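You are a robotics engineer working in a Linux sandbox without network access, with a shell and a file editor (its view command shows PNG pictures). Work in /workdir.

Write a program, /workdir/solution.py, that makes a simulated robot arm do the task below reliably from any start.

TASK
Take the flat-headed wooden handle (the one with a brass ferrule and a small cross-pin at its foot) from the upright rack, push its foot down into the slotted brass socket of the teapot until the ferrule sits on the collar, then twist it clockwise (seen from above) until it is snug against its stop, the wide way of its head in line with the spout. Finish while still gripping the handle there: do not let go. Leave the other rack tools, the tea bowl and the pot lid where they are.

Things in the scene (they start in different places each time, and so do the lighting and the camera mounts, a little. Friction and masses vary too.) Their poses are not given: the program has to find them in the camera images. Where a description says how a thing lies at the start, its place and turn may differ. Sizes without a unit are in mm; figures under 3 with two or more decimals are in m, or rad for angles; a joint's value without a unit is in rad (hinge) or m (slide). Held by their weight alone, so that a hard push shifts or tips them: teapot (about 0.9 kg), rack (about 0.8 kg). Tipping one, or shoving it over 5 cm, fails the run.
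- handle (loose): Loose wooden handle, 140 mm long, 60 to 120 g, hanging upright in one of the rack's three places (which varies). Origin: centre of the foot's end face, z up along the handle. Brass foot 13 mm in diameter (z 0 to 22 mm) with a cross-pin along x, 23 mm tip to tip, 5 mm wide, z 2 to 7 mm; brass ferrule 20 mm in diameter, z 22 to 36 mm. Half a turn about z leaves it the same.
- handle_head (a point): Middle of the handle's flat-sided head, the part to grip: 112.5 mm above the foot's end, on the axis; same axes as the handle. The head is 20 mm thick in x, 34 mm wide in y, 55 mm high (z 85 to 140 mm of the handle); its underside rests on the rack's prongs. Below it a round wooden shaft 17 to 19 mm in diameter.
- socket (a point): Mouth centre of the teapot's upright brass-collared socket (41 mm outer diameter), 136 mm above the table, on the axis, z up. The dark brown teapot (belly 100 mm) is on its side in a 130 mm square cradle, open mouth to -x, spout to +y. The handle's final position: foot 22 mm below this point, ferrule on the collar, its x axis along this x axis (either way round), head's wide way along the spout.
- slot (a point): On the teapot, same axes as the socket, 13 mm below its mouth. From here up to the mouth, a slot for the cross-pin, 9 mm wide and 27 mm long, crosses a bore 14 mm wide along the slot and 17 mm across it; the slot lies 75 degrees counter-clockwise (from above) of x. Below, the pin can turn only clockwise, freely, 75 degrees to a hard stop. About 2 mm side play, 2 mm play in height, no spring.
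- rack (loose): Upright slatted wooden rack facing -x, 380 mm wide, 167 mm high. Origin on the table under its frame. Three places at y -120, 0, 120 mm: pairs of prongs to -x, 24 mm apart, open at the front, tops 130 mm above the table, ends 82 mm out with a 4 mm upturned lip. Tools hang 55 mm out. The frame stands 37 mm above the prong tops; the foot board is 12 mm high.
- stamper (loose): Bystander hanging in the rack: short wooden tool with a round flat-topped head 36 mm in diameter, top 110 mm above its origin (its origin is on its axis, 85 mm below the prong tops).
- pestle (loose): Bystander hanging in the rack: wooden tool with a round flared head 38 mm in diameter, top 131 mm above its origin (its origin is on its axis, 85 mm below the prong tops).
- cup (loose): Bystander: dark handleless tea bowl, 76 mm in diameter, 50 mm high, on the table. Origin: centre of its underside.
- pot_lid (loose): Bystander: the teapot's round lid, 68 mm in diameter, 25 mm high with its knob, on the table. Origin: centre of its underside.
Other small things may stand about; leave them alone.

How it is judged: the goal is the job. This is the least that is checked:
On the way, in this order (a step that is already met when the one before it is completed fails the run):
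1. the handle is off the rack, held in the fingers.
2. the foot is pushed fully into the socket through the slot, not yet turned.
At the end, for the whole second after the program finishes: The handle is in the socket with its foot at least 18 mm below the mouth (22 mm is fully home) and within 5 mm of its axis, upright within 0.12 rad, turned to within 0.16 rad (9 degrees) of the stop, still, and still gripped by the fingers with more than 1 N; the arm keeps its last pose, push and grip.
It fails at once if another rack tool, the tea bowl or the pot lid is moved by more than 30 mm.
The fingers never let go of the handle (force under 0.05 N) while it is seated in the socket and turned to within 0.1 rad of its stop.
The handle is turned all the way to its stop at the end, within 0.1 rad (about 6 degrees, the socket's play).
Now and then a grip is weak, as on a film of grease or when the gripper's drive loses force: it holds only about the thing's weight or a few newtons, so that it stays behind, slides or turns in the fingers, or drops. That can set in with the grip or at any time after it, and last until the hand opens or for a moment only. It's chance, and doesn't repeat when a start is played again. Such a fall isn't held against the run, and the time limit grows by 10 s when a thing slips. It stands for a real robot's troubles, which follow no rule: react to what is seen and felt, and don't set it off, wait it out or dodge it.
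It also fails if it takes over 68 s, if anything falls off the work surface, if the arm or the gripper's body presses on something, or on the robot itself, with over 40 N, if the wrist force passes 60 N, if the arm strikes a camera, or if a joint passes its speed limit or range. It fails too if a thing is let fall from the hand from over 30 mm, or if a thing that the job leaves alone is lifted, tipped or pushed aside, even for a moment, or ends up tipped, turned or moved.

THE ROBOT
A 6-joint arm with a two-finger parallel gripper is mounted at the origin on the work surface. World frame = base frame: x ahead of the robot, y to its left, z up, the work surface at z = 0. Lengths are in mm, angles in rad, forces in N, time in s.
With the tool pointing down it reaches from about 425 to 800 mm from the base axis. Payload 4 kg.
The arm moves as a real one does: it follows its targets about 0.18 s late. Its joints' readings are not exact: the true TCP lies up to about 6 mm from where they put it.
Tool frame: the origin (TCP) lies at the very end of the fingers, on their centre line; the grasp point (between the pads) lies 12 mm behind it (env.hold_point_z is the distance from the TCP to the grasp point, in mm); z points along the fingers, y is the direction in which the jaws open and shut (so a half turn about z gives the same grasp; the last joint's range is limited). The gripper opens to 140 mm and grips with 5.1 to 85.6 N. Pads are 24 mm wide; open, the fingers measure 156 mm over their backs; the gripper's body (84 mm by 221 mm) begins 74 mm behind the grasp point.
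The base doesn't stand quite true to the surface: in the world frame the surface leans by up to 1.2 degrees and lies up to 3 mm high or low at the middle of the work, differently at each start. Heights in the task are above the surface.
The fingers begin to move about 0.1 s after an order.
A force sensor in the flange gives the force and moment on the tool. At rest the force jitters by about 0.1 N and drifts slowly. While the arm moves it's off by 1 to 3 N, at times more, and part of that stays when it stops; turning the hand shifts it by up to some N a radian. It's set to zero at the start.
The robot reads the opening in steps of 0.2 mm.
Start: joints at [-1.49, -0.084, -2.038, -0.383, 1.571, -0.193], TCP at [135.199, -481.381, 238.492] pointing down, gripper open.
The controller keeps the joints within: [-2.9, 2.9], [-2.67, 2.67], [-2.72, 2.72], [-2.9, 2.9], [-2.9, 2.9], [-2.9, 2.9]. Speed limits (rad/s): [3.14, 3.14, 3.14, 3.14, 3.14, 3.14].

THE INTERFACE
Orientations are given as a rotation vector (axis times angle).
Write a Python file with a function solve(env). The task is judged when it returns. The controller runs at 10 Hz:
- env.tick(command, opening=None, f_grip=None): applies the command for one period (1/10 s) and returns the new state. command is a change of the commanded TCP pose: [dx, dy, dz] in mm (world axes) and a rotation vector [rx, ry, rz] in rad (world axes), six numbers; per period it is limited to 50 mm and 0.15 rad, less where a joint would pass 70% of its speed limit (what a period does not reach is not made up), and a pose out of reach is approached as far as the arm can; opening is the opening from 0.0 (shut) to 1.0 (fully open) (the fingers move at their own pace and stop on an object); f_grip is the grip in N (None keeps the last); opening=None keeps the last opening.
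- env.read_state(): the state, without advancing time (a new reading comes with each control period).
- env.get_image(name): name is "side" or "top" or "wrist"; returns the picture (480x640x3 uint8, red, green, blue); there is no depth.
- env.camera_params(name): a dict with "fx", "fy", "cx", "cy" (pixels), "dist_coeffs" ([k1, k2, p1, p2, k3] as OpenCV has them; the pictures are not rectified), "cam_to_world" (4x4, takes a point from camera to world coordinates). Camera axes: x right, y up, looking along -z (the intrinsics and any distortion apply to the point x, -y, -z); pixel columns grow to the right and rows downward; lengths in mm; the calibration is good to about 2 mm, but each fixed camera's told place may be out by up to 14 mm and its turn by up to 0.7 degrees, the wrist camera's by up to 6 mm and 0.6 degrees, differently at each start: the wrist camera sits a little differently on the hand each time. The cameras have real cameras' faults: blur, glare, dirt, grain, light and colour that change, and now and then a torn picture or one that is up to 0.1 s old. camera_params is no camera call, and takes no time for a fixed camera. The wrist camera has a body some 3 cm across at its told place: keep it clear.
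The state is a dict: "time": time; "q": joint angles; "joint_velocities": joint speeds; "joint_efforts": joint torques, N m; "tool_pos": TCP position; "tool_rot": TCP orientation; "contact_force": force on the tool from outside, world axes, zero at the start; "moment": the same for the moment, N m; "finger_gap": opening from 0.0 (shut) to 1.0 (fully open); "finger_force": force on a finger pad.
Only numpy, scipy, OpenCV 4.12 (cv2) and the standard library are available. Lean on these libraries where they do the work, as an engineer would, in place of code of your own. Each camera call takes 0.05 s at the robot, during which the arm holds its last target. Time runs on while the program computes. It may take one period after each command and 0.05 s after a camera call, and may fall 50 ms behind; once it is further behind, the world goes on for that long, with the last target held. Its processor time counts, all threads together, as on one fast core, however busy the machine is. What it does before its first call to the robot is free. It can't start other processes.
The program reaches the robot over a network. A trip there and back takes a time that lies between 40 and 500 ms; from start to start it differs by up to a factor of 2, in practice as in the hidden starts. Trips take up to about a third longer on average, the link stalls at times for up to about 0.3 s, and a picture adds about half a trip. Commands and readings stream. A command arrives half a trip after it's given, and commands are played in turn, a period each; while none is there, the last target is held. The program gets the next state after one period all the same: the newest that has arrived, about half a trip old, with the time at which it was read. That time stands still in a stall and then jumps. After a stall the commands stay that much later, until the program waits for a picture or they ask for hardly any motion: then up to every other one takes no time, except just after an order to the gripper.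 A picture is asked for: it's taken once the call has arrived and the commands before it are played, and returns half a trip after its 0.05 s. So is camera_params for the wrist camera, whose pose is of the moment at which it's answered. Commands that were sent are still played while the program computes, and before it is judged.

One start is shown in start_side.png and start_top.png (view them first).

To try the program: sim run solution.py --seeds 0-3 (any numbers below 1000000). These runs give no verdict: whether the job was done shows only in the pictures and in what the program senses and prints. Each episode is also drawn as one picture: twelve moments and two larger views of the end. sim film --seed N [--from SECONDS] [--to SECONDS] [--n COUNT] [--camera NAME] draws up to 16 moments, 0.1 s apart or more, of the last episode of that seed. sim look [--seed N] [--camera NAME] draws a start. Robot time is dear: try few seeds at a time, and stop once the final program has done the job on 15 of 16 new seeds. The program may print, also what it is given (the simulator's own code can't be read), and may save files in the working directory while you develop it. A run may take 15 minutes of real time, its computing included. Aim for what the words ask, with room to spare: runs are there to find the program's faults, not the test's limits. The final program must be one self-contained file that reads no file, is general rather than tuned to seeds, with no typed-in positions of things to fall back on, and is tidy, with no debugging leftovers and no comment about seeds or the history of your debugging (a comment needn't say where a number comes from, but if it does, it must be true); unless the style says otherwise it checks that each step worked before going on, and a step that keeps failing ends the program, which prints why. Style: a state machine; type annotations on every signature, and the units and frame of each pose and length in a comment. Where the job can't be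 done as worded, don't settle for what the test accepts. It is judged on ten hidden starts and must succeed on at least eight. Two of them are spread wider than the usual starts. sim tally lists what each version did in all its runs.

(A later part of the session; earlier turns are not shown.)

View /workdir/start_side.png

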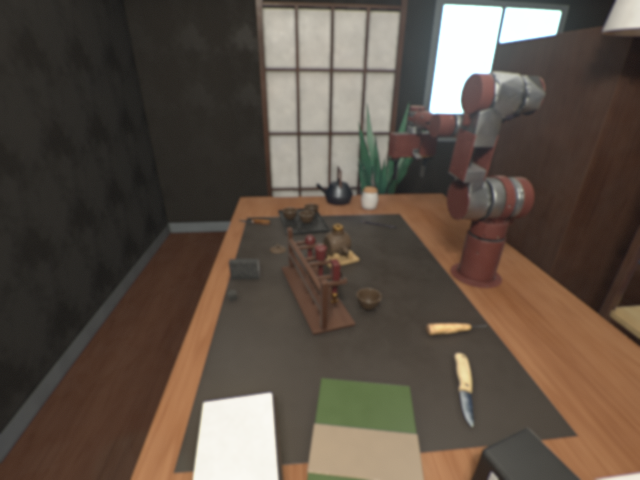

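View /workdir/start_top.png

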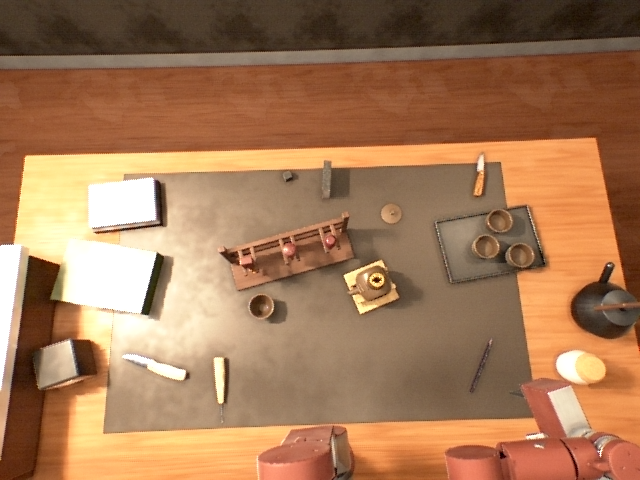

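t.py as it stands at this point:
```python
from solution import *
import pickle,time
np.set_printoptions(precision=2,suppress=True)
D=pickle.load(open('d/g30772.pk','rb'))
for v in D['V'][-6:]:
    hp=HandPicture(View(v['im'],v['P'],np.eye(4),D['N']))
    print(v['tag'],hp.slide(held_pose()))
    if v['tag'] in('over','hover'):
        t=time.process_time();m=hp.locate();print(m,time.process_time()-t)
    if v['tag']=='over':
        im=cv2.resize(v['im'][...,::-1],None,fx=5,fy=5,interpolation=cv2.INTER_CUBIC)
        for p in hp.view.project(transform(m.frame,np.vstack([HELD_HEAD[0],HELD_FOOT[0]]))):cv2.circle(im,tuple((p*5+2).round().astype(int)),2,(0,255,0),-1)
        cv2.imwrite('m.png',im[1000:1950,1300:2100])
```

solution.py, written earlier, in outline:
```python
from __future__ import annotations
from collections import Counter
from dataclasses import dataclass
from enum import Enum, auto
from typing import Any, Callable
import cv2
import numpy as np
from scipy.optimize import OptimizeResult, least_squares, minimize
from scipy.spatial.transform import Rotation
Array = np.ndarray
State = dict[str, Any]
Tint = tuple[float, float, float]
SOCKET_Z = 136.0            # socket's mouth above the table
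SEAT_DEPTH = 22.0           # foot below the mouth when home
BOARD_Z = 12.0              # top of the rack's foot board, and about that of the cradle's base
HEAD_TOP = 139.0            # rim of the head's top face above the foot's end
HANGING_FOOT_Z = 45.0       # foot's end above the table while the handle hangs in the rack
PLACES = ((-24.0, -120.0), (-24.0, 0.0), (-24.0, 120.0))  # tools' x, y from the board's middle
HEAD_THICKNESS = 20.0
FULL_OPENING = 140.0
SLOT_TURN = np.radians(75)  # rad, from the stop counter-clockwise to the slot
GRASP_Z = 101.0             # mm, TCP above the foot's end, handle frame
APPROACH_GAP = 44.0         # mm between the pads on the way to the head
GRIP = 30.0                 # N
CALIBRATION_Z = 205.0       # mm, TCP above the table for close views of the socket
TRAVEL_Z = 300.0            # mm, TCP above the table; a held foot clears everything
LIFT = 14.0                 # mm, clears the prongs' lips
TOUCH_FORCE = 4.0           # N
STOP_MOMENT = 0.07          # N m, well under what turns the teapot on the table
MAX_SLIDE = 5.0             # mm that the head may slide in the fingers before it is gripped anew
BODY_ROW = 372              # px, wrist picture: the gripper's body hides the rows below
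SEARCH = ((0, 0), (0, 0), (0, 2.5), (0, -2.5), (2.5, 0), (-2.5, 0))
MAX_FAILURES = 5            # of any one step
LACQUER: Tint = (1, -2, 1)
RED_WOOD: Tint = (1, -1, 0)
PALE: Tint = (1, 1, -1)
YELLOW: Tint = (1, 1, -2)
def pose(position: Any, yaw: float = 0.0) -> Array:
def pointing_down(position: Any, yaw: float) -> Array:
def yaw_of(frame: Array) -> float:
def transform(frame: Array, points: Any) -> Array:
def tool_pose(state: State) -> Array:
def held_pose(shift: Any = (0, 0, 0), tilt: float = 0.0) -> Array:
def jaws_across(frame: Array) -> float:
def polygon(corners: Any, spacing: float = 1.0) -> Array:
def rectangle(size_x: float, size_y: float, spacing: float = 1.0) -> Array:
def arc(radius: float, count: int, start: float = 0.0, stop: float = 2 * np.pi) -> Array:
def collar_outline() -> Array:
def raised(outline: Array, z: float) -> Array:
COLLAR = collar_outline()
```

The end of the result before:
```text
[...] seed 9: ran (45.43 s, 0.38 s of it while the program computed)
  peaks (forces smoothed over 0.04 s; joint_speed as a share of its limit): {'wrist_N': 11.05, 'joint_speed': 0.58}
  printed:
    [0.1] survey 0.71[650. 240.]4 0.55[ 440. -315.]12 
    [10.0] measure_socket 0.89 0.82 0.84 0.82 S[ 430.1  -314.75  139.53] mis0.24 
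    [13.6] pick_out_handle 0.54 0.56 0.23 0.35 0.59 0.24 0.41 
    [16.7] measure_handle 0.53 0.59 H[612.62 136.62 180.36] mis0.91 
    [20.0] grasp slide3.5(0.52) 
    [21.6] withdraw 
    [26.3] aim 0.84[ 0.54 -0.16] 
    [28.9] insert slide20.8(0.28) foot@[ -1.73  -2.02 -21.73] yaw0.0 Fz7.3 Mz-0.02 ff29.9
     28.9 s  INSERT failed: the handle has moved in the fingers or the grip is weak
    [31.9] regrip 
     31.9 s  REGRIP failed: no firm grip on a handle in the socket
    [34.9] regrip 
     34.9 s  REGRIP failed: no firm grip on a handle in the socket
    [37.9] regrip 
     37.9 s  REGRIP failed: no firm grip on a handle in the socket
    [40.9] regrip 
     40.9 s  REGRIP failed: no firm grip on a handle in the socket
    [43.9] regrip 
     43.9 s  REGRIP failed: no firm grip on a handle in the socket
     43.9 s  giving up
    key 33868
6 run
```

```bash
cd /workdir; cat > t.py <<'E'
from solution import *
import pickle,time
np.set_printoptions(precision=2,suppress=True)
rows=[]
for k in (31958,31673,35772,28539,34681,33868):
    D=pickle.load(open(f'r/{k}.pk','rb'));col=[]
    for st in ('grasp','aim','insert'):
        v=[v for v in D['V'] if v['step']==st][0]
        hp=HandPicture(View(v['im'],D['cp']['wrist'],np.eye(4),v['mount']))
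        im=cv2.resize(v['im'][...,::-1],None,fx=3,fy=3,interpolation=cv2.INTER_CUBIC)
        F=held_pose()
        if st=='aim':
            m=hp.locate();print(k,m.frame[:3,3],m.frame[0,2],m.score)
        for p in hp.view.project(transform(F,np.vstack([HELD_HEAD[0],HELD_FOOT[0][::3]]))):cv2.circle(im,tuple((p*3+1).round().astype(int)),1,(0,255,0),-1)
        col.append(im[600:1180,860:1170])
    rows.append(np.vstack(col))
cv2.imwrite('m.png',np.hstack(rows))
E
python3 t.py
```

View /workdir/m.png

```text
31958 [ -4.66   0.84 108.84] 0.0005602725542694052 0.44239271702117755
31673 [ -4.62   0.72 105.94] 0.02414552524939612 0.5011276921536929
35772 [ -3.33   0.77 108.35] 0.009361707003874783 0.3421181315854551
28539 [ -3.79  -0.13 100.96] 0.028016041220972083 0.45885463553234684
34681 [ -2.45  -0.41 108.77] -0.005915744349182558 0.35904640455605463
33868 [ -0.28   0.74 106.16] -0.0041218305778427744 0.4360474429340182
```

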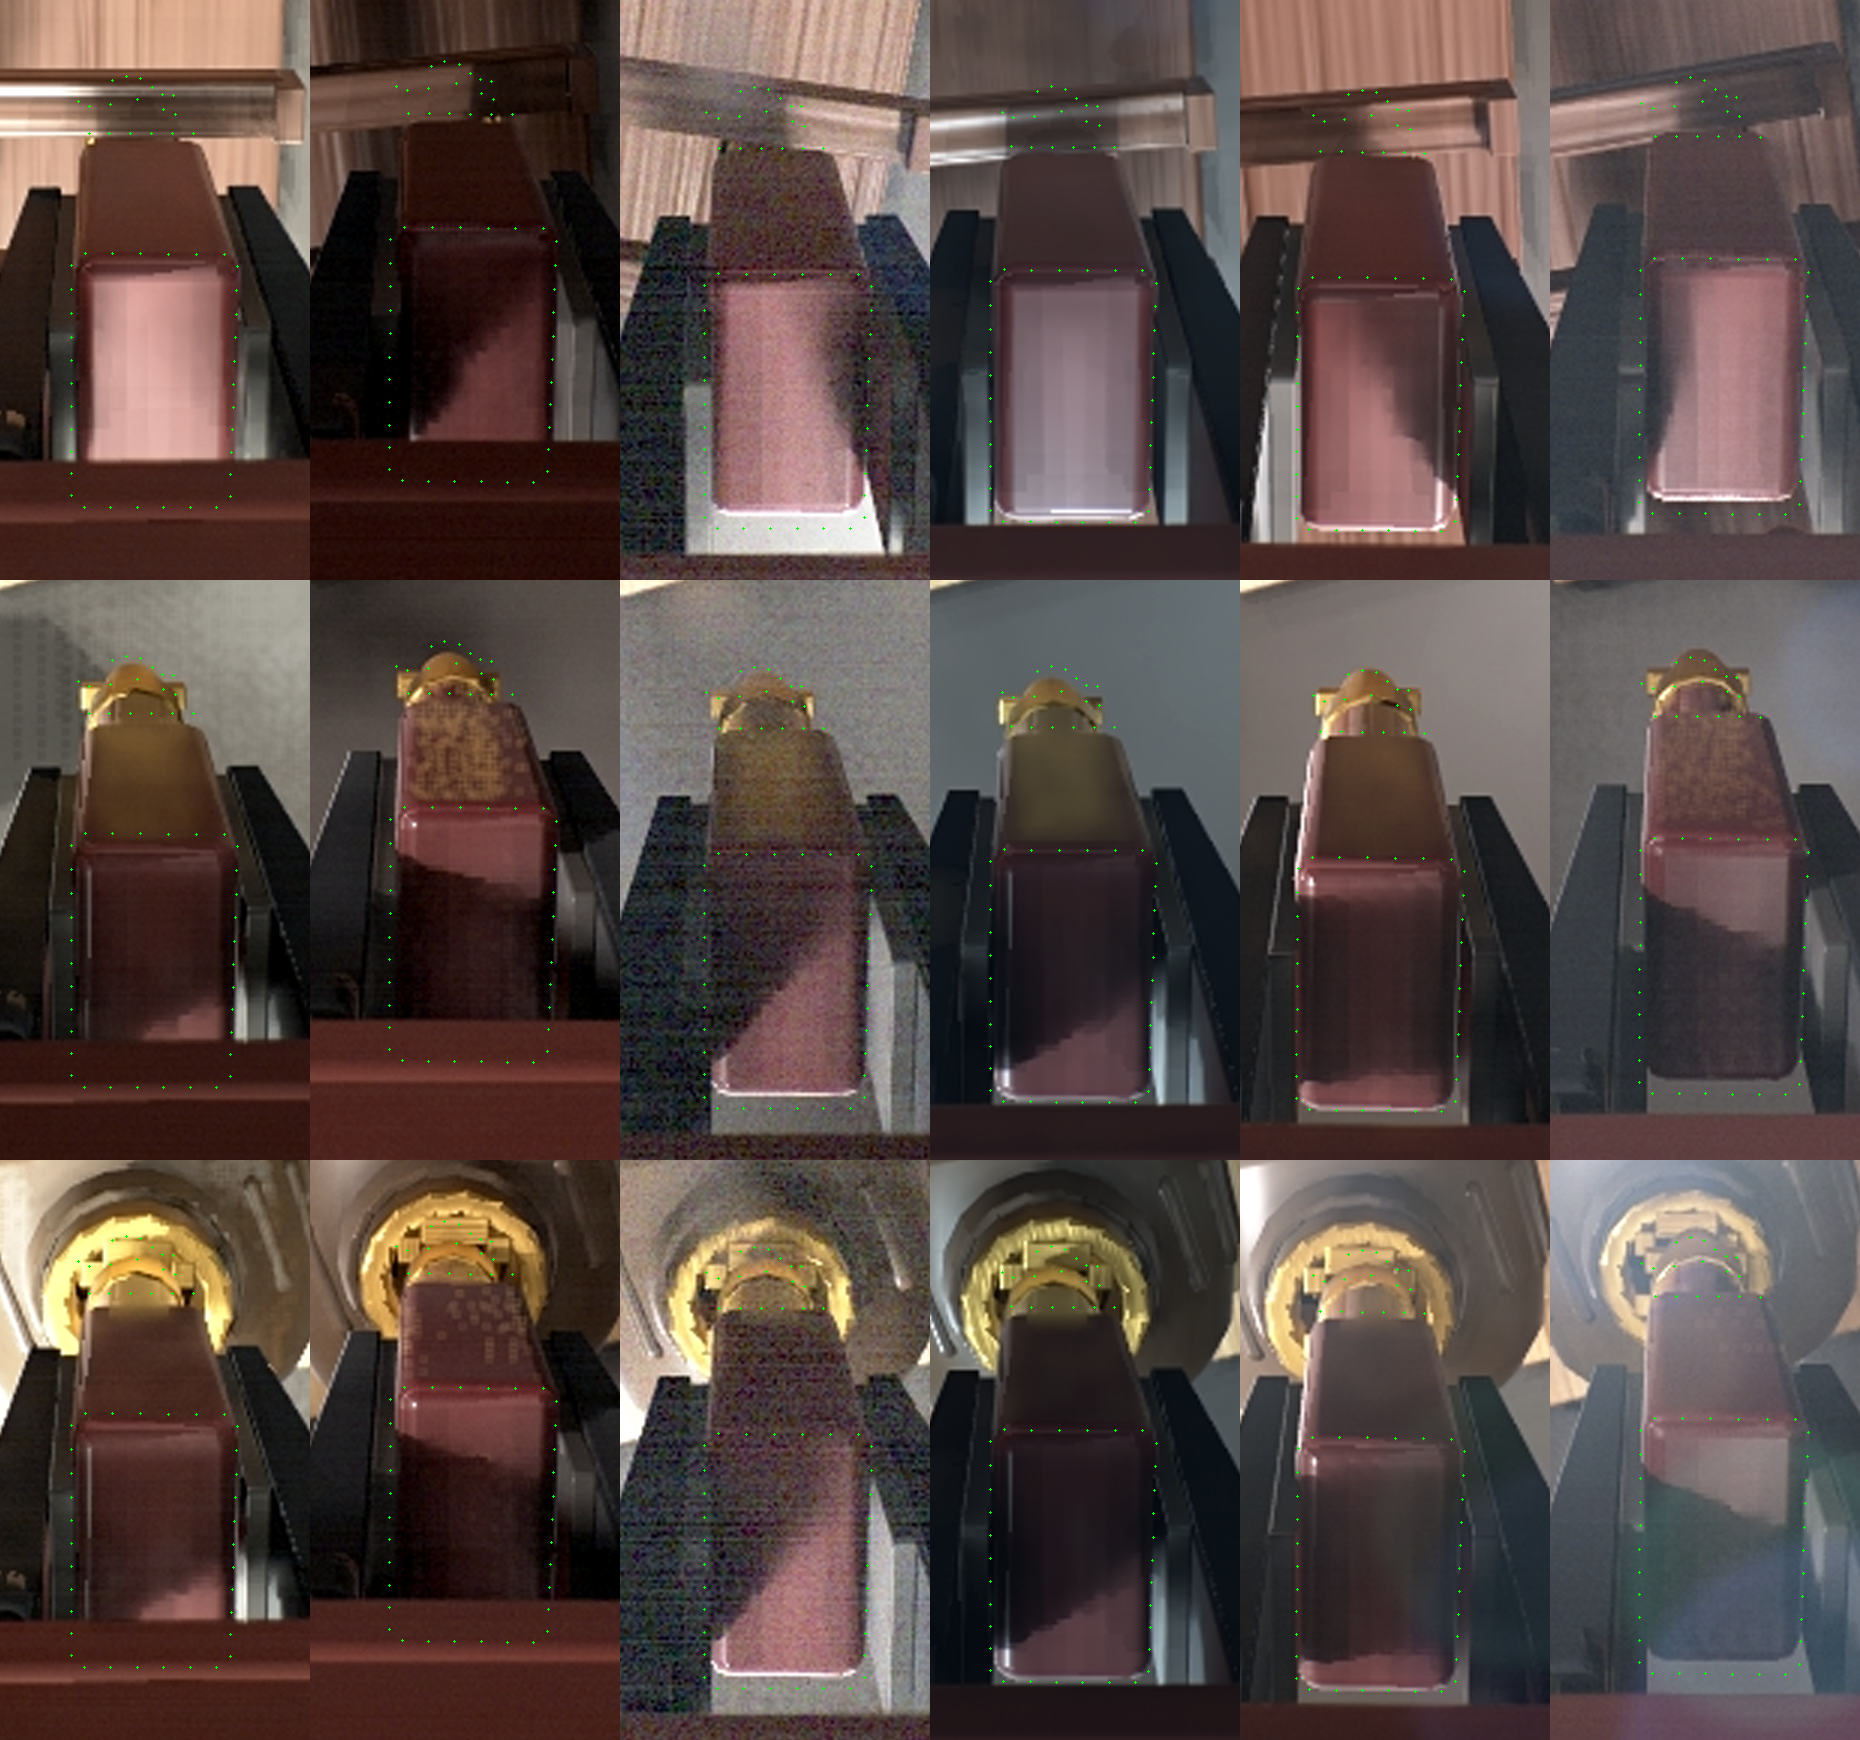

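```bash
cd /workdir; cat > t.py <<'E'
from solution import *
import pickle,time
np.set_printoptions(precision=2,suppress=True)
rows=[]
for k in (31958,31673,35772,28539,34681,33868):
    D=pickle.load(open(f'r/{k}.pk','rb'));col=[]
    for st,t in (('grasp',LACQUER),('aim',LACQUER),('insert',LACQUER),('aim',YELLOW)):
        v=[v for v in D['V'] if v['step']==st][0]
        m=cv2.GaussianBlur(tinted(v['im'],t),(0,0),.8)[200:390,287:390]
        if t==YELLOW:m=m[:70]
        m=np.clip((m-np.percentile(m,2))/(np.percentile(m,99.5)-np.percentile(m,2))*255,0,255).astype('u1')
        col.append(cv2.resize(m,None,fx=3,fy=3,interpolation=cv2.INTER_CUBIC))
    rows.append(np.vstack(col))
cv2.imwrite('m.png',np.hstack(rows))
for k,t0,t1 in ((33868,24.3,29),(31958,16.5,20),(28539,29,34)):
  D=pickle.load(open(f'r/{k}.pk','rb'));print(k)
  for s in D['log']:
    if t0<s['time']<t1:
        d=np.linalg.inv(D['mouth'])@tool_pose(s)@held_pose()
        print(round(s['time'],2),s['step'],d[:3,3],round(np.degrees(yaw_of(d)),1),d[:2,2]*57,s['contact_force'],s['moment'],round(s['finger_force'],1),round(s['finger_gap']*140,1))
E
python3 t.py
```

View /workdir/m.png

```text
33868
24.31 aim [ 0.68 70.4  62.42] -0.6 [0.04 0.01] [-1.48  3.67 -0.47] [-0.04 -0.   -0.04] 29.8 19.8
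24.42 aim [ 0.21 70.31 62.25] -0.4 [0.02 0.  ] [-1.18  3.67 -1.08] [-0.01 -0.01 -0.03] 29.8 19.8
24.52 aim [ 0.05 70.2  62.13] -0.3 [ 0.01 -0.  ] [-1.22  3.55 -0.84] [ 0.   -0.01 -0.03] 29.8 19.8
25.03 aim [-0.35 70.2  62.01] -0.3 [ 0.01 -0.01] [-1.46  3.69 -0.93] [-0.02 -0.   -0.02] 29.8 19.8
25.12 aim [-0.34 70.17 62.01] -0.3 [ 0.   -0.01] [-1.69  3.49 -0.72] [-0.   -0.02 -0.03] 29.8 19.8
25.24 aim [-0.47 70.04 62.03] -0.3 [ 0.01 -0.  ] [-2.19  3.82 -0.92] [ 0.04  0.05 -0.03] 29.8 19.8
25.36 aim [-1.35 65.04 60.96] -0.4 [0.11 0.06] [-3.45  3.44  0.03] [ 0.    0.16 -0.02] 29.8 19.8
25.45 aim [-1.46 54.08 56.89] -0.3 [0.11 0.07] [-2.57  3.44  1.04] [-0.    0.09 -0.02] 29.8 19.8
25.52 aim [-1.23 41.7  51.6 ] -0.3 [0.04 0.03] [-1.94  3.2  -1.32] [-0.02  0.01 -0.02] 29.8 19.8
25.64 aim [-0.52 21.19 42.42] -0.1 [-0.1  -0.05] [-0.47  3.5  -0.24] [-0.02 -0.12 -0.02] 29.8 19.8
25.76 aim [ 0.39  7.31 35.48] 0.0 [-0.22 -0.15] [-1.05  2.75 -1.45] [-0.02 -0.15 -0.01] 29.8 19.8
25.85 aim [ 0.24  2.53 33.34] 0.0 [-0.15 -0.09] [-1.96  3.44 -1.8 ] [-0.01 -0.06 -0.02] 29.8 19.8
25.93 aim [-0.78  0.05 32.2 ] 0.0 [0.06 0.11] [-1.5   3.35 -0.07] [-0.03 -0.04 -0.02] 29.8 19.8
26.03 aim [-0.83 -0.49 26.47] -0.0 [0.09 0.14] [-1.45  3.91 -0.2 ] [-0.01  0.   -0.03] 29.8 19.8
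26.15 aim [ 0.    0.23 16.85] -0.0 [-0.04  0.  ] [-1.37  2.5  -1.14] [ 0.01 -0.01 -0.03] 29.8 19.8
26.25 aim [ 0.21  0.44 11.11] -0.0 [-0.08 -0.05] [-1.72  3.71 -1.51] [-0.   -0.01 -0.04] 29.8 19.8
26.33 aim [0.16 0.3  8.99] -0.0 [-0.06 -0.03] [-1.08  3.23 -0.96] [ 0.01 -0.02 -0.03] 29.8 19.8
26.44 insert [-0.2  -0.17  8.7 ] -0.0 [0.01 0.04] [-1.14  3.49 -0.45] [ 0.01 -0.01 -0.03] 29.8 19.8
26.54 insert [-0.24 -0.27  8.59] -0.0 [0.03 0.05] [-1.5   3.51 -0.86] [-0.01 -0.02 -0.04] 29.8 19.8
26.63 insert [-0.15 -0.19  8.37] -0.0 [0.02 0.04] [-1.6   3.59 -0.92] [-0.   -0.03 -0.02] 29.8 19.8
26.75 insert [-0.16 -0.23  8.03] -0.0 [0.02 0.04] [-2.06  3.59 -1.02] [-0.01 -0.01 -0.03] 29.8 19.8
26.85 insert [-0.06 -0.12  7.19] -0.0 [0.   0.02] [-1.66  3.96 -0.84] [ 0.    0.01 -0.03] 29.8 19.8
26.95 insert [-0.01 -0.06  6.31] -0.0 [-0.01  0.01] [-1.72  3.46 -0.57] [-0.01 -0.02 -0.01] 29.8 19.8
27.04 insert [-0.01 -0.06  5.59] -0.0 [-0.01  0.01] [-1.88  3.42 -0.34] [-0.01 -0.02 -0.04] 29.8 19.8
27.15 insert [-0.01 -0.06  4.72] -0.0 [-0.01  0.01] [-1.9   3.23 -0.42] [-0.   -0.   -0.03] 29.8 19.8
27.26 insert [-0.01 -0.06  3.86] -0.0 [-0.01  0.01] [-2.4   3.38 -0.36] [-0.   -0.01 -0.01] 29.8 19.8
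27.36 insert [-0.01 -0.06  3.06] -0.0 [-0.01  0.01] [-1.52  3.13 -0.5 ] [-0.   -0.01 -0.02] 29.8 19.8
27.44 insert [-0.01 -0.06  2.4 ] -0.0 [-0.01  0.01] [-1.1   3.5  -0.82] [-0.01 -0.01 -0.03] 29.8 19.8
27.55 insert [-0.01 -0.06  1.53] -0.0 [-0.01  0.01] [-1.61  3.16 -0.74] [-0.   -0.01 -0.03] 29.8 19.8
27.66 insert [-0.01 -0.06  0.66] -0.0 [-0.01  0.01] [-1.17  3.15 -0.7 ] [-0.01  0.01 -0.04] 29.8 19.8
27.75 insert [-0.01 -0.06 -0.07] -0.0 [-0.01  0.01] [-1.17  3.53 -0.61] [-0.02 -0.   -0.03] 29.8 19.8
27.85 insert [-0.03 -0.08 -0.84] -0.0 [-0.    0.01] [-1.45  3.5  -0.7 ] [ 0.01 -0.   -0.03] 29.8 19.8
27.96 insert [-0.4  -0.46 -1.09] -0.0 [0.06 0.07] [-2.57  3.48  1.53] [ 0.14  0.11 -0.02] 29.8 19.8
28.06 insert [-0.73 -0.85 -1.26] -0.0 [0.11 0.13] [-3.11  4.22  4.22] [ 0.3   0.27 -0.03] 29.7 19.8
28.16 insert [-1.04 -1.23 -1.44] 0.0 [0.16 0.19] [-3.44  5.3   8.17] [ 0.63  0.52 -0.02] 29.7 19.8
28.25 insert [-1.48 -1.56 -1.51] -0.0 [0.23 0.25] [-3.24  5.55  8.49] [ 0.61  0.57 -0.02] 29.8 19.8
28.36 insert [-2.4  -2.7  -1.08] -0.0 [0.35 0.42] [-0.16  2.93  9.01] [-0.1 -0.5 -0. ] 29.9 19.8
28.46 insert [-2.28 -2.75 -0.97] 0.0 [0.35 0.41] [-0.46  2.87  9.2 ] [-0.25 -0.52 -0.01] 29.9 19.8
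28.55 insert [-1.92 -2.28 -0.95] 0.0 [0.29 0.32] [-0.51  2.37  6.58] [-0.33 -0.46 -0.03] 29.9 19.8
31958
16.59 grasp [366.1  120.42 -29.69] -44.6 [ 0.03 -0.03] [ 0.67 -1.36 -0.34] [ 0.01  0.01 -0.  ] 0.0 44.1
16.68 grasp [365.56 120.58 -37.23] -44.6 [ 0.1  -0.09] [ 0.73 -0.35  0.11] [ 0.01  0.02 -0.02] 0.0 44.1
16.79 grasp [365.61 120.36 -42.17] -44.6 [ 0.07 -0.07] [-0.09  0.14  0.01] [-0.    0.    0.02] 0.0 44.1
16.88 grasp [366.37 119.71 -44.21] -44.6 [-0.05  0.04] [-0.47  0.7   0.67] [-0.    0.03  0.01] 0.0 44.1
16.97 grasp [366.75 119.37 -47.75] -44.6 [-0.11  0.1 ] [-0.15  0.47  1.33] [ 0.03  0.02 -0.02] 0.0 44.1
17.09 grasp [366.32 119.76 -57.64] -44.6 [-0.04  0.03] [0.15 0.51 0.43] [0.03 0.03 0.02] 0.0 44.1
17.18 grasp [366.08 119.99 -66.36] -44.6 [ 0.   -0.01] [0.2  0.79 0.46] [ 0.01  0.01 -0.01] 0.0 44.1
17.28 grasp [365.92 120.13 -76.  ] -44.6 [ 0.03 -0.03] [-0.06  0.66  0.98] [ 0.03  0.01 -0.01] 0.0 44.1
17.38 grasp [365.77 120.24 -84.11] -44.6 [ 0.05 -0.05] [0.55 0.56 0.81] [ 0.02 -0.   -0.01] 0.0 44.1
17.46 grasp [365.68 120.32 -90.04] -44.6 [ 0.06 -0.06] [ 0.4  -0.56 -0.35] [ 0.02 -0.   -0.  ] 0.0 44.1
17.58 grasp [365.72 120.29 -94.9 ] -44.6 [ 0.05 -0.05] [ 0.2   0.96 -0.13] [ 0.04  0.01 -0.01] 0.0 42.4
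17.67 grasp [366.05 120.   -95.53] -44.6 [-0.   -0.01] [0.63 0.82 0.08] [ 0.02  0.01 -0.01] 0.0 28.6
17.79 grasp [366.36 119.75 -95.5 ] -44.6 [-0.05  0.04] [0.38 0.76 0.09] [0.03 0.03 0.01] 29.9 19.8
17.88 grasp [366.41 119.7  -95.53] -44.6 [-0.06  0.05] [-0.26  0.58  1.53] [ 0.02  0.15 -0.01] 29.9 19.8
17.99 grasp [366.41 119.69 -95.61] -44.6 [-0.06  0.05] [0.43 0.8  1.16] [ 0.03  0.04 -0.02] 10.3 20.0
18.08 grasp [366.39 119.71 -95.72] -44.6 [-0.06  0.04] [0.86 0.66 1.26] [ 0.05 -0.09 -0.01] 10.0 20.0
18.18 grasp [366.33 119.74 -95.81] -44.6 [-0.05  0.04] [0.51 0.29 1.28] [ 0.03 -0.09  0.01] 10.0 20.0
18.28 grasp [365.61 120.34 -96.02] -44.6 [ 0.05 -0.05] [0.78 0.45 0.  ] [ 0.05 -0.08 -0.01] 10.0 20.0
18.38 grasp [364.44 121.52 -94.89] -44.6 [ 0.22 -0.21] [ 0.06  0.19 -1.94] [ 0.02  0.03 -0.  ] 10.0 20.0
18.49 grasp [365.55 120.43 -89.3 ] -44.6 [ 0.06 -0.06] [-0.16  0.29 -0.84] [ 0.02 -0.    0.  ] 10.0 20.0
18.58 grasp [366.17 119.96 -85.27] -44.6 [-0.03  0.01] [-0.21  0.33 -0.97] [ 0.02 -0.    0.  ] 10.0 20.0
18.68 grasp [366.12 119.95 -83.17] -44.6 [-0.02  0.01] [-0.5   0.46 -1.03] [0.01 0.02 0.01] 10.0 20.0
18.79 grasp [365.93 120.12 -82.69] -44.6 [ 0.   -0.01] [-0.42  0.77 -0.95] [ 0.02  0.02 -0.01] 10.0 20.0
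19.16 grasp [365.96 120.09 -82.38] -44.6 [ 0.01 -0.01] [-0.07  0.56 -0.87] [0.02 0.01 0.  ] 10.0 20.0
19.27 grasp [365.99 120.08 -82.33] -44.6 [ 0.   -0.01] [-0.02  0.57 -1.18] [ 0.02  0.02 -0.01] 10.0 20.0
19.38 grasp [365.98 120.07 -82.33] -44.6 [ 0.   -0.01] [-0.1   0.28 -1.11] [0.01 0.03 0.01] 10.0 20.0
19.48 grasp [366.85 119.35 -82.23] -44.6 [-0.12  0.1 ] [ 0.32  0.5  -0.4 ] [ 0.03  0.   -0.01] 10.0 20.0
19.57 grasp [366.84 119.28 -84.94] -44.6 [-0.12  0.1 ] [-0.23  0.6  -0.49] [ 0.02  0.01 -0.  ] 10.0 20.0
19.68 grasp [365.96 120.11 -90.33] -44.6 [ 0.01 -0.02] [ 0.44  0.12 -0.17] [ 0.02  0.03 -0.01] 10.0 20.0
19.75 grasp [365.78 120.21 -93.18] -44.6 [ 0.03 -0.04] [-0.32  0.51 -0.94] [ 0.03  0.02 -0.01] 10.0 20.0
19.88 grasp [365.9  120.06 -95.61] -44.6 [ 0.01 -0.02] [-0.02  0.33  0.47] [0.03 0.03 0.  ] 0.0 23.6
19.98 grasp [366.36 119.67 -95.48] -44.6 [-0.05  0.04] [-0.06  0.93  0.56] [ 0.04  0.02 -0.01] 0.0 38.8
28539
29.15 twist [ -3.64  -1.93 -23.51] 0.3 [0.08 0.26] [-2.54  2.18  8.22] [0.2  0.14 0.02] 29.9 19.8
29.26 twist [ -3.64  -1.93 -23.5 ] 0.3 [0.08 0.26] [-2.58  2.43  8.42] [0.19 0.16 0.03] 29.9 19.8
29.35 twist [ -3.64  -1.93 -23.5 ] 0.3 [0.08 0.26] [-2.52  2.38  8.37] [0.19 0.16 0.02] 29.9 19.8
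29.45 twist [ -3.64  -1.93 -23.5 ] 0.3 [0.08 0.26] [-2.51  2.32  8.44] [0.19 0.16 0.03] 29.9 19.8
29.56 twist [ -3.64  -1.93 -23.5 ] 0.3 [0.08 0.26] [-2.48  2.14  8.48] [0.2  0.14 0.05] 29.9 19.8
29.64 twist [ -3.65  -1.92 -23.51] -0.0 [0.08 0.25] [-3.21  1.97  8.5 ] [0.19 0.18 0.05] 29.9 19.8
29.76 twist [ -3.73  -1.92 -23.5 ] -1.9 [0.09 0.25] [-2.47  1.28  8.49] [0.09 0.11 0.04] 29.8 19.8
29.85 twist [ -3.81  -1.92 -23.5 ] -4.9 [0.1  0.25] [-2.34  1.08  7.94] [0.06 0.1  0.04] 29.8 19.8
29.96 twist [ -3.86  -1.91 -23.49] -10.1 [0.11 0.25] [-1.69  1.2   8.46] [0.06 0.11 0.05] 29.8 19.8
30.06 twist [ -3.88  -1.92 -23.49] -16.2 [0.11 0.25] [-0.97  2.3   8.25] [0.05 0.1  0.04] 29.8 19.8
30.16 twist [ -3.87  -1.93 -23.47] -23.1 [0.11 0.25] [-1.58 -0.05  8.6 ] [0.05 0.09 0.03] 29.8 19.8
30.25 twist [ -3.85  -1.94 -23.46] -30.0 [0.11 0.26] [-0.75  0.61  8.77] [0.04 0.11 0.02] 29.8 19.8
30.35 twist [ -3.82  -1.95 -23.46] -37.6 [0.1  0.26] [-1.01  0.08  7.76] [0.09 0.09 0.02] 29.8 19.8
30.46 twist [ -3.77  -1.96 -23.46] -45.6 [0.1  0.26] [-1.03  0.69  8.91] [ 0.11  0.08 -0.  ] 29.8 19.8
30.55 twist [ -3.74  -1.94 -23.46] -51.4 [0.09 0.25] [0.01 0.39 8.14] [0.16 0.05 0.02] 29.8 19.8
30.65 twist [ -3.71  -1.93 -23.46] -57.2 [0.09 0.25] [0.18 0.79 8.31] [0.16 0.07 0.02] 29.8 19.8
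30.76 twist [ -3.74  -1.9  -23.47] -62.3 [0.09 0.25] [-0.9  -0.34  8.48] [0.16 0.14 0.01] 29.8 19.8
30.86 twist [ -3.76  -1.89 -23.48] -65.4 [0.1  0.24] [-0.19 -0.91  8.99] [0.15 0.14 0.01] 29.8 19.8
30.96 twist [ -3.77  -1.88 -23.48] -67.1 [0.1  0.24] [-0.53 -0.65  8.27] [0.16 0.18 0.01] 29.8 19.8
31.05 twist [ -3.79  -1.87 -23.48] -67.9 [0.1  0.24] [-0.2  -0.66  8.54] [0.14 0.17 0.02] 29.8 19.8
31.16 twist [ -3.82  -1.87 -23.49] -68.6 [0.1  0.24] [-0.15 -0.5   8.33] [0.11 0.15 0.02] 29.8 19.8
31.26 twist [ -3.86  -1.86 -23.49] -69.1 [0.11 0.24] [-0.3  -0.82  8.25] [0.06 0.12 0.03] 29.8 19.8
31.36 twist [ -3.89  -1.86 -23.49] -69.6 [0.11 0.24] [-0.17 -0.87  8.15] [0.02 0.11 0.02] 29.8 19.8
31.44 twist [ -3.92  -1.86 -23.49] -70.0 [0.12 0.24] [-0.11 -0.99  8.  ] [-0.01  0.08  0.01] 29.8 19.8
31.56 twist [ -3.96  -1.86 -23.49] -70.5 [0.12 0.24] [-0.05 -1.19  7.84] [-0.04  0.05  0.03] 29.8 19.8
31.66 twist [ -4.02  -1.85 -23.49] -71.0 [0.13 0.24] [-0.01 -1.24  8.  ] [-0.09  0.02  0.01] 29.8 19.8
31.76 twist [ -4.07  -1.84 -23.49] -71.4 [0.14 0.24] [ 0.01 -1.46  7.64] [-0.13  0.02  0.03] 29.8 19.8
31.85 twist [ -4.12  -1.83 -23.49] -71.9 [0.14 0.24] [-0.23 -1.27  7.4 ] [-0.16  0.03  0.03] 29.8 19.8
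31.95 twist [ -4.17  -1.82 -23.5 ] -72.3 [0.15 0.23] [-0.16 -1.55  7.5 ] [-0.2   0.02  0.02] 29.8 19.8
32.06 twist [ -4.24  -1.81 -23.5 ] -72.8 [0.16 0.23] [-0.12 -1.62  7.9 ] [-0.22  0.03  0.02] 29.8 19.8
32.16 twist [ -4.3   -1.79 -23.5 ] -73.3 [0.17 0.23] [-0.22 -1.61  7.38] [-0.24  0.04  0.03] 29.8 19.8
32.24 twist [ -4.36  -1.78 -23.5 ] -73.6 [0.18 0.23] [-0.11 -1.83  7.37] [-0.25  0.06  0.03] 29.8 19.8
32.36 twist [ -4.43  -1.77 -23.51] -74.2 [0.19 0.22] [-0.65 -1.64  7.27] [-0.27  0.1   0.02] 29.8 19.8
32.46 twist [ -4.49  -1.75 -23.51] -74.6 [0.2  0.22] [-0.32 -1.55  7.35] [-0.28  0.11  0.03] 29.8 19.8
32.56 twist [ -4.55  -1.74 -23.51] -75.1 [0.21 0.22] [-0.77 -1.74  7.01] [-0.33  0.15  0.02] 29.8 19.8
32.65 twist [ -4.61  -1.73 -23.51] -75.5 [0.21 0.22] [-0.29 -1.96  7.7 ] [-0.34  0.15  0.02] 29.8 19.8
32.75 twist [ -4.64  -1.72 -23.51] -76.0 [0.22 0.22] [-0.09 -2.52  7.64] [-0.34  0.16  0.06] 29.8 19.8
32.84 twist [ -4.63  -1.72 -23.52] -76.4 [0.22 0.22] [-0.35 -2.56  7.27] [-0.32  0.17  0.08] 29.8 19.8
32.96 twist [ -4.6   -1.71 -23.52] -76.9 [0.22 0.22] [-0.55 -2.11  7.33] [-0.28  0.19  0.12] 29.8 19.8
33.06 twist [ -4.58  -1.71 -23.52] -77.4 [0.21 0.22] [-0.67 -2.18  7.51] [-0.28  0.21  0.15] 29.8 19.8
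33.15 twist [ -4.56  -1.71 -23.52] -77.8 [0.21 0.22] [-0.71 -2.4   7.73] [-0.25  0.22  0.18] 29.8 19.8
33.23 twist [ -4.55  -1.72 -23.52] -78.0 [0.21 0.22] [-0.25 -1.66  8.22] [-0.23  0.22  0.22] 29.8 19.8
33.36 twist [ -4.54  -1.71 -23.52] -78.2 [0.21 0.22] [-0.05 -1.8   7.95] [-0.23  0.23  0.22] 29.8 19.8
33.83 twist [ -4.54  -1.71 -23.52] -78.3 [0.21 0.22] [-0.3  -2.17  8.28] [-0.22  0.23  0.23] 29.8 19.8
33.92 twist [ -4.54  -1.71 -23.52] -78.3 [0.21 0.22] [-0.24 -1.95  8.14] [-0.23  0.24  0.23] 29.8 19.8
```

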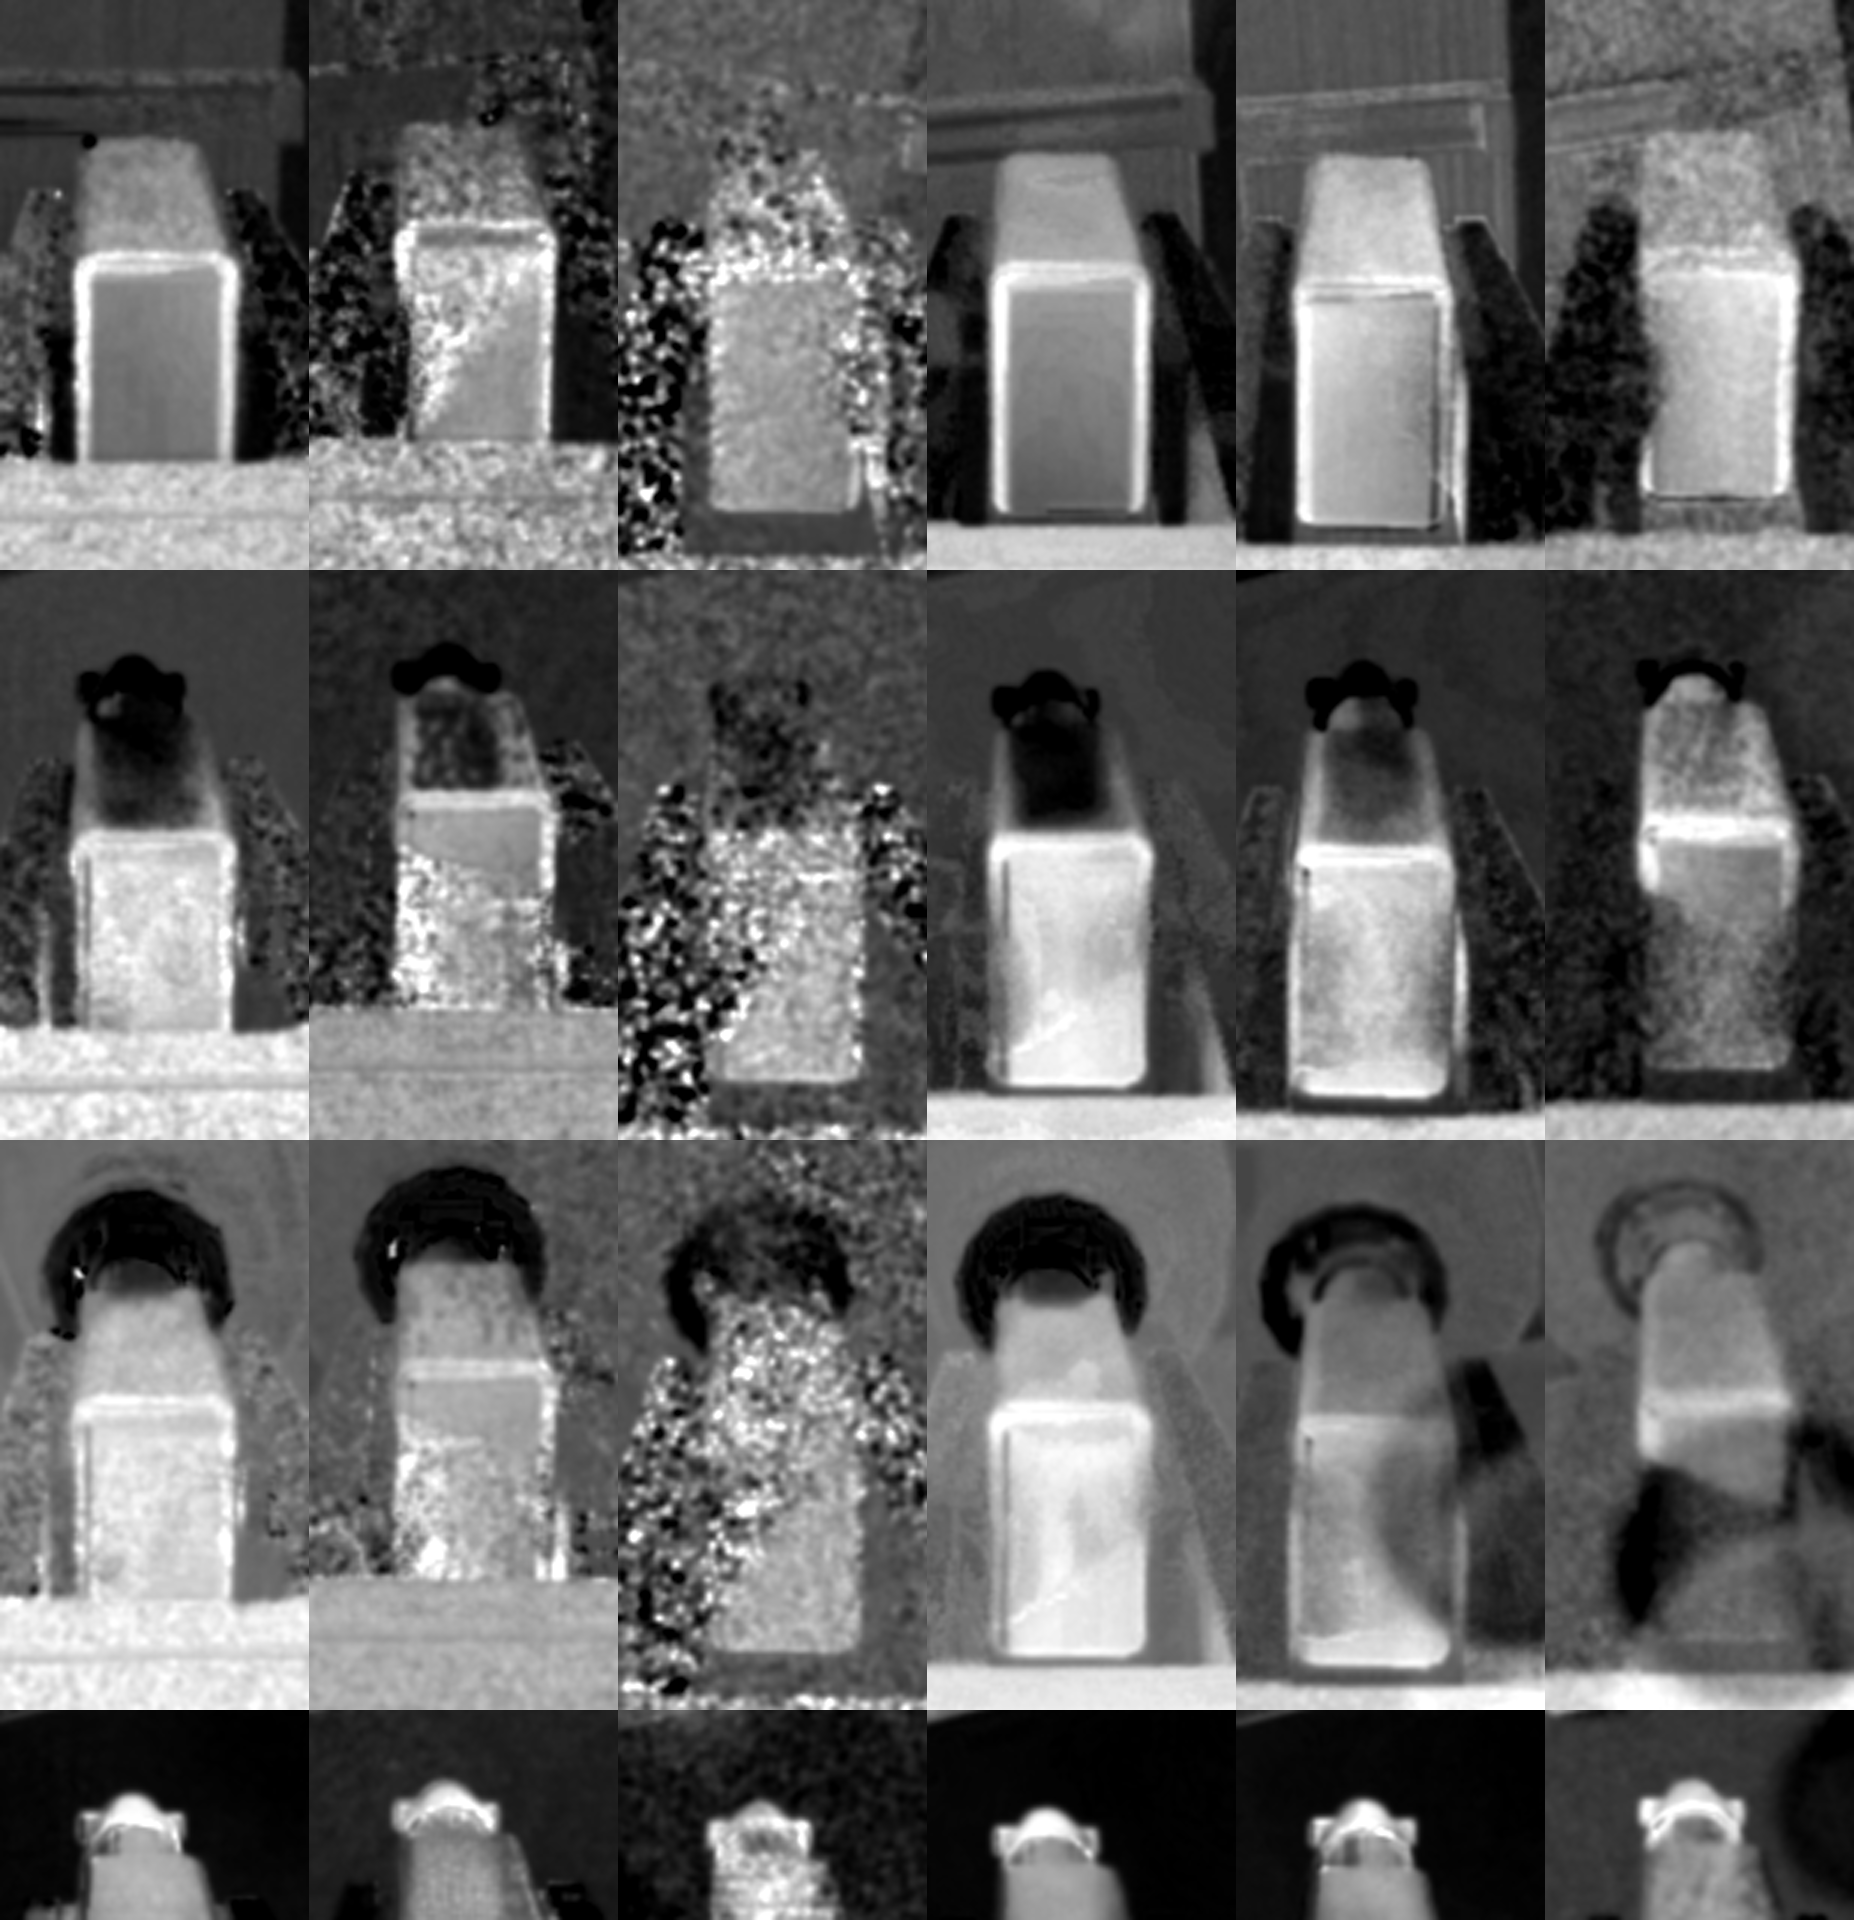

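```bash
cd /workdir; cat > t.py <<'E'
from solution import *
import pickle,time
np.set_printoptions(precision=2,suppress=True,linewidth=200)
def head_position(view,held):
    hand=View(view.image,view.lens,np.eye(4),view.mount)
    slides=np.arange(-34,32,.25)
    def rows(y,z): return hand.project(transform(held,(0,y,z))+np.outer(slides,(0,0,1)))[:,1]
    c=int(hand.project(transform(held,(0,-17,120)))[0])
    col=cv2.GaussianBlur(view.image[:,c-15:c+16].astype('f4').mean(1,keepdims=True),(0,0),1.2)
    red=np.gradient(tinted(col,LACQUER)[:,0]); lum=abs(np.gradient(tinted(col,(1,1,1))[:,0]))/6
    r=np.arange(480)
    a=np.interp(rows(-17,137),r,red);b=np.interp(rows(-17,86),r,np.minimum(abs(red)+lum,.03)); 
    s=a+.5*b
    i=s.argmax();o=s[abs(slides-slides[i])>5]
    return slides[i],s[i],o.max()/s[i],slides[abs(slides-slides[i])>5][o.argmax()]
def flat(o,z,eye):
    return np.c_[eye[:2]+(o[:,:2]-eye[:2])*eye[2]/(eye[2]-z),o[:,2:]]
def foot_outline(eye):
    pin=polygon([(11.5,2.5),(-11.5,2.5),(-11.5,-2.5),(11.5,-2.5)],.7);pin=pin[(abs(pin[:,0])>8)&(pin[:,3]>-.5)]
    fer=arc(10,30,-np.pi,0);fer=fer[(abs(fer[:,0])>4.5)&(abs(fer[:,0])<7)]
    return np.vstack([arc(6.5,14,-2.3,-.84),flat(pin,2,eye),flat(fer,22,eye)])
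rows=[]
for k in (31958,31673,35772,28539,34681,33868):
    D=pickle.load(open(f'r/{k}.pk','rb'));print(k)
    for v in D['V']:
        if v['step'] in('grasp','aim','insert','regrip'):
            view=View(v['im'],D['cp']['wrist'],tool_pose(v['s']),v['mount'])
            print(' ',v['step'],np.array(head_position(view,held_pose())))
            if v['step']=='aim':
                g=view.carrier@held_pose();O=foot_outline((np.linalg.inv(held_pose())@view.mount)[:3,3])
                m=find_outline(view,g,O,YELLOW,.7,25,0,.4);print('   foot',(np.linalg.inv(g)@m.frame)[:2,3],m.score)
                im=cv2.resize(v['im'][...,::-1],None,fx=8,fy=8,interpolation=cv2.INTER_CUBIC)
                for p in view.project(transform(m.frame,np.c_[O[:,:2],0*O[:,0]])):cv2.circle(im,tuple((p*8+3.5).round().astype(int)),2,(0,255,0),-1)
                rows.append(im[1680:2160,2400:2960])
cv2.imwrite('m.png',np.vstack([np.hstack(rows[:3]),np.hstack(rows[3:])]))
E
python3 t.py
```

View /workdir/m.png

```text
31958
  grasp [-1.    0.06  0.4  31.75]
  grasp [-3.5   0.06  0.3  21.  ]
  aim [-4.    0.11  0.24 19.5 ]
   foot [-0.05  2.08] 0.7565601220838348
  insert [-2.75  0.07  0.49 31.75]
31673
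  grasp [-8.5   0.08  0.89  1.75]
  aim [ 0.75  0.17  0.15 31.  ]
   foot [0.14 2.74] 0.7763526674294315
  insert [  1.75   0.08   0.58 -23.25]
  regrip [  3.     0.09   0.34 -31.5 ]
  insert [ 2.75  0.08  0.35 30.  ]
  regrip [ 3.    0.11  0.3  30.  ]
  insert [ 3.    0.1   0.31 17.  ]
  regrip [  2.75   0.09   0.36 -33.25]
  insert [  3.     0.09   0.32 -27.  ]
35772
  grasp [ 2.    0.04  0.78 29.75]
  aim [  2.     0.09   0.52 -10.25]
   foot [-1.22  1.36] 0.6902285096406634
  insert [ -4.     0.05   0.99 -24.75]
  regrip [ 7.    0.07  0.76 -4.  ]
  insert [-5.    0.08  0.57  2.75]
  regrip [-27.25   0.05   0.95  -9.25]
  insert [-19.5    0.05   0.97   4.75]
  insert [ 11.25   0.08   0.64 -26.5 ]
  insert [10.25  0.07  0.66 -4.  ]
  regrip [ -8.5    0.04   0.87 -22.75]
  insert [-6.5   0.06  0.96 11.25]
28539
  grasp [ 0.75  0.05  0.42 31.  ]
  aim [0.5  0.09 0.3  5.75]
   foot [0.66 2.9 ] 0.7484702890287555
  insert [  0.75   0.05   0.56 -12.25]
34681
  grasp [-0.75  0.03  0.61 30.25]
  aim [-1.    0.09  0.28  7.5 ]
   foot [-0.94 -0.11] 0.7523644250998506
  insert [-1.    0.05  0.34 30.  ]
  regrip [ 4.    0.06  0.29 -1.25]
  insert [ 4.    0.06  0.24 -1.25]
  regrip [3.25 0.05 0.26 8.5 ]
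  insert [ 4.    0.06  0.29 -1.25]
  regrip [  3.     0.06   0.2  -33.5 ]
  insert [ 3.25  0.05  0.21 31.75]
  regrip [3.25 0.06 0.22 8.5 ]
  insert [ 4.    0.06  0.23 -1.25]
33868
  grasp [ 2.    0.04  0.57 -5.  ]
  aim [ 2.75  0.04  0.74 15.  ]
   foot [-1.32 -1.95] 0.7635822425239428
  insert [ 1.    0.04  0.38 17.  ]
```

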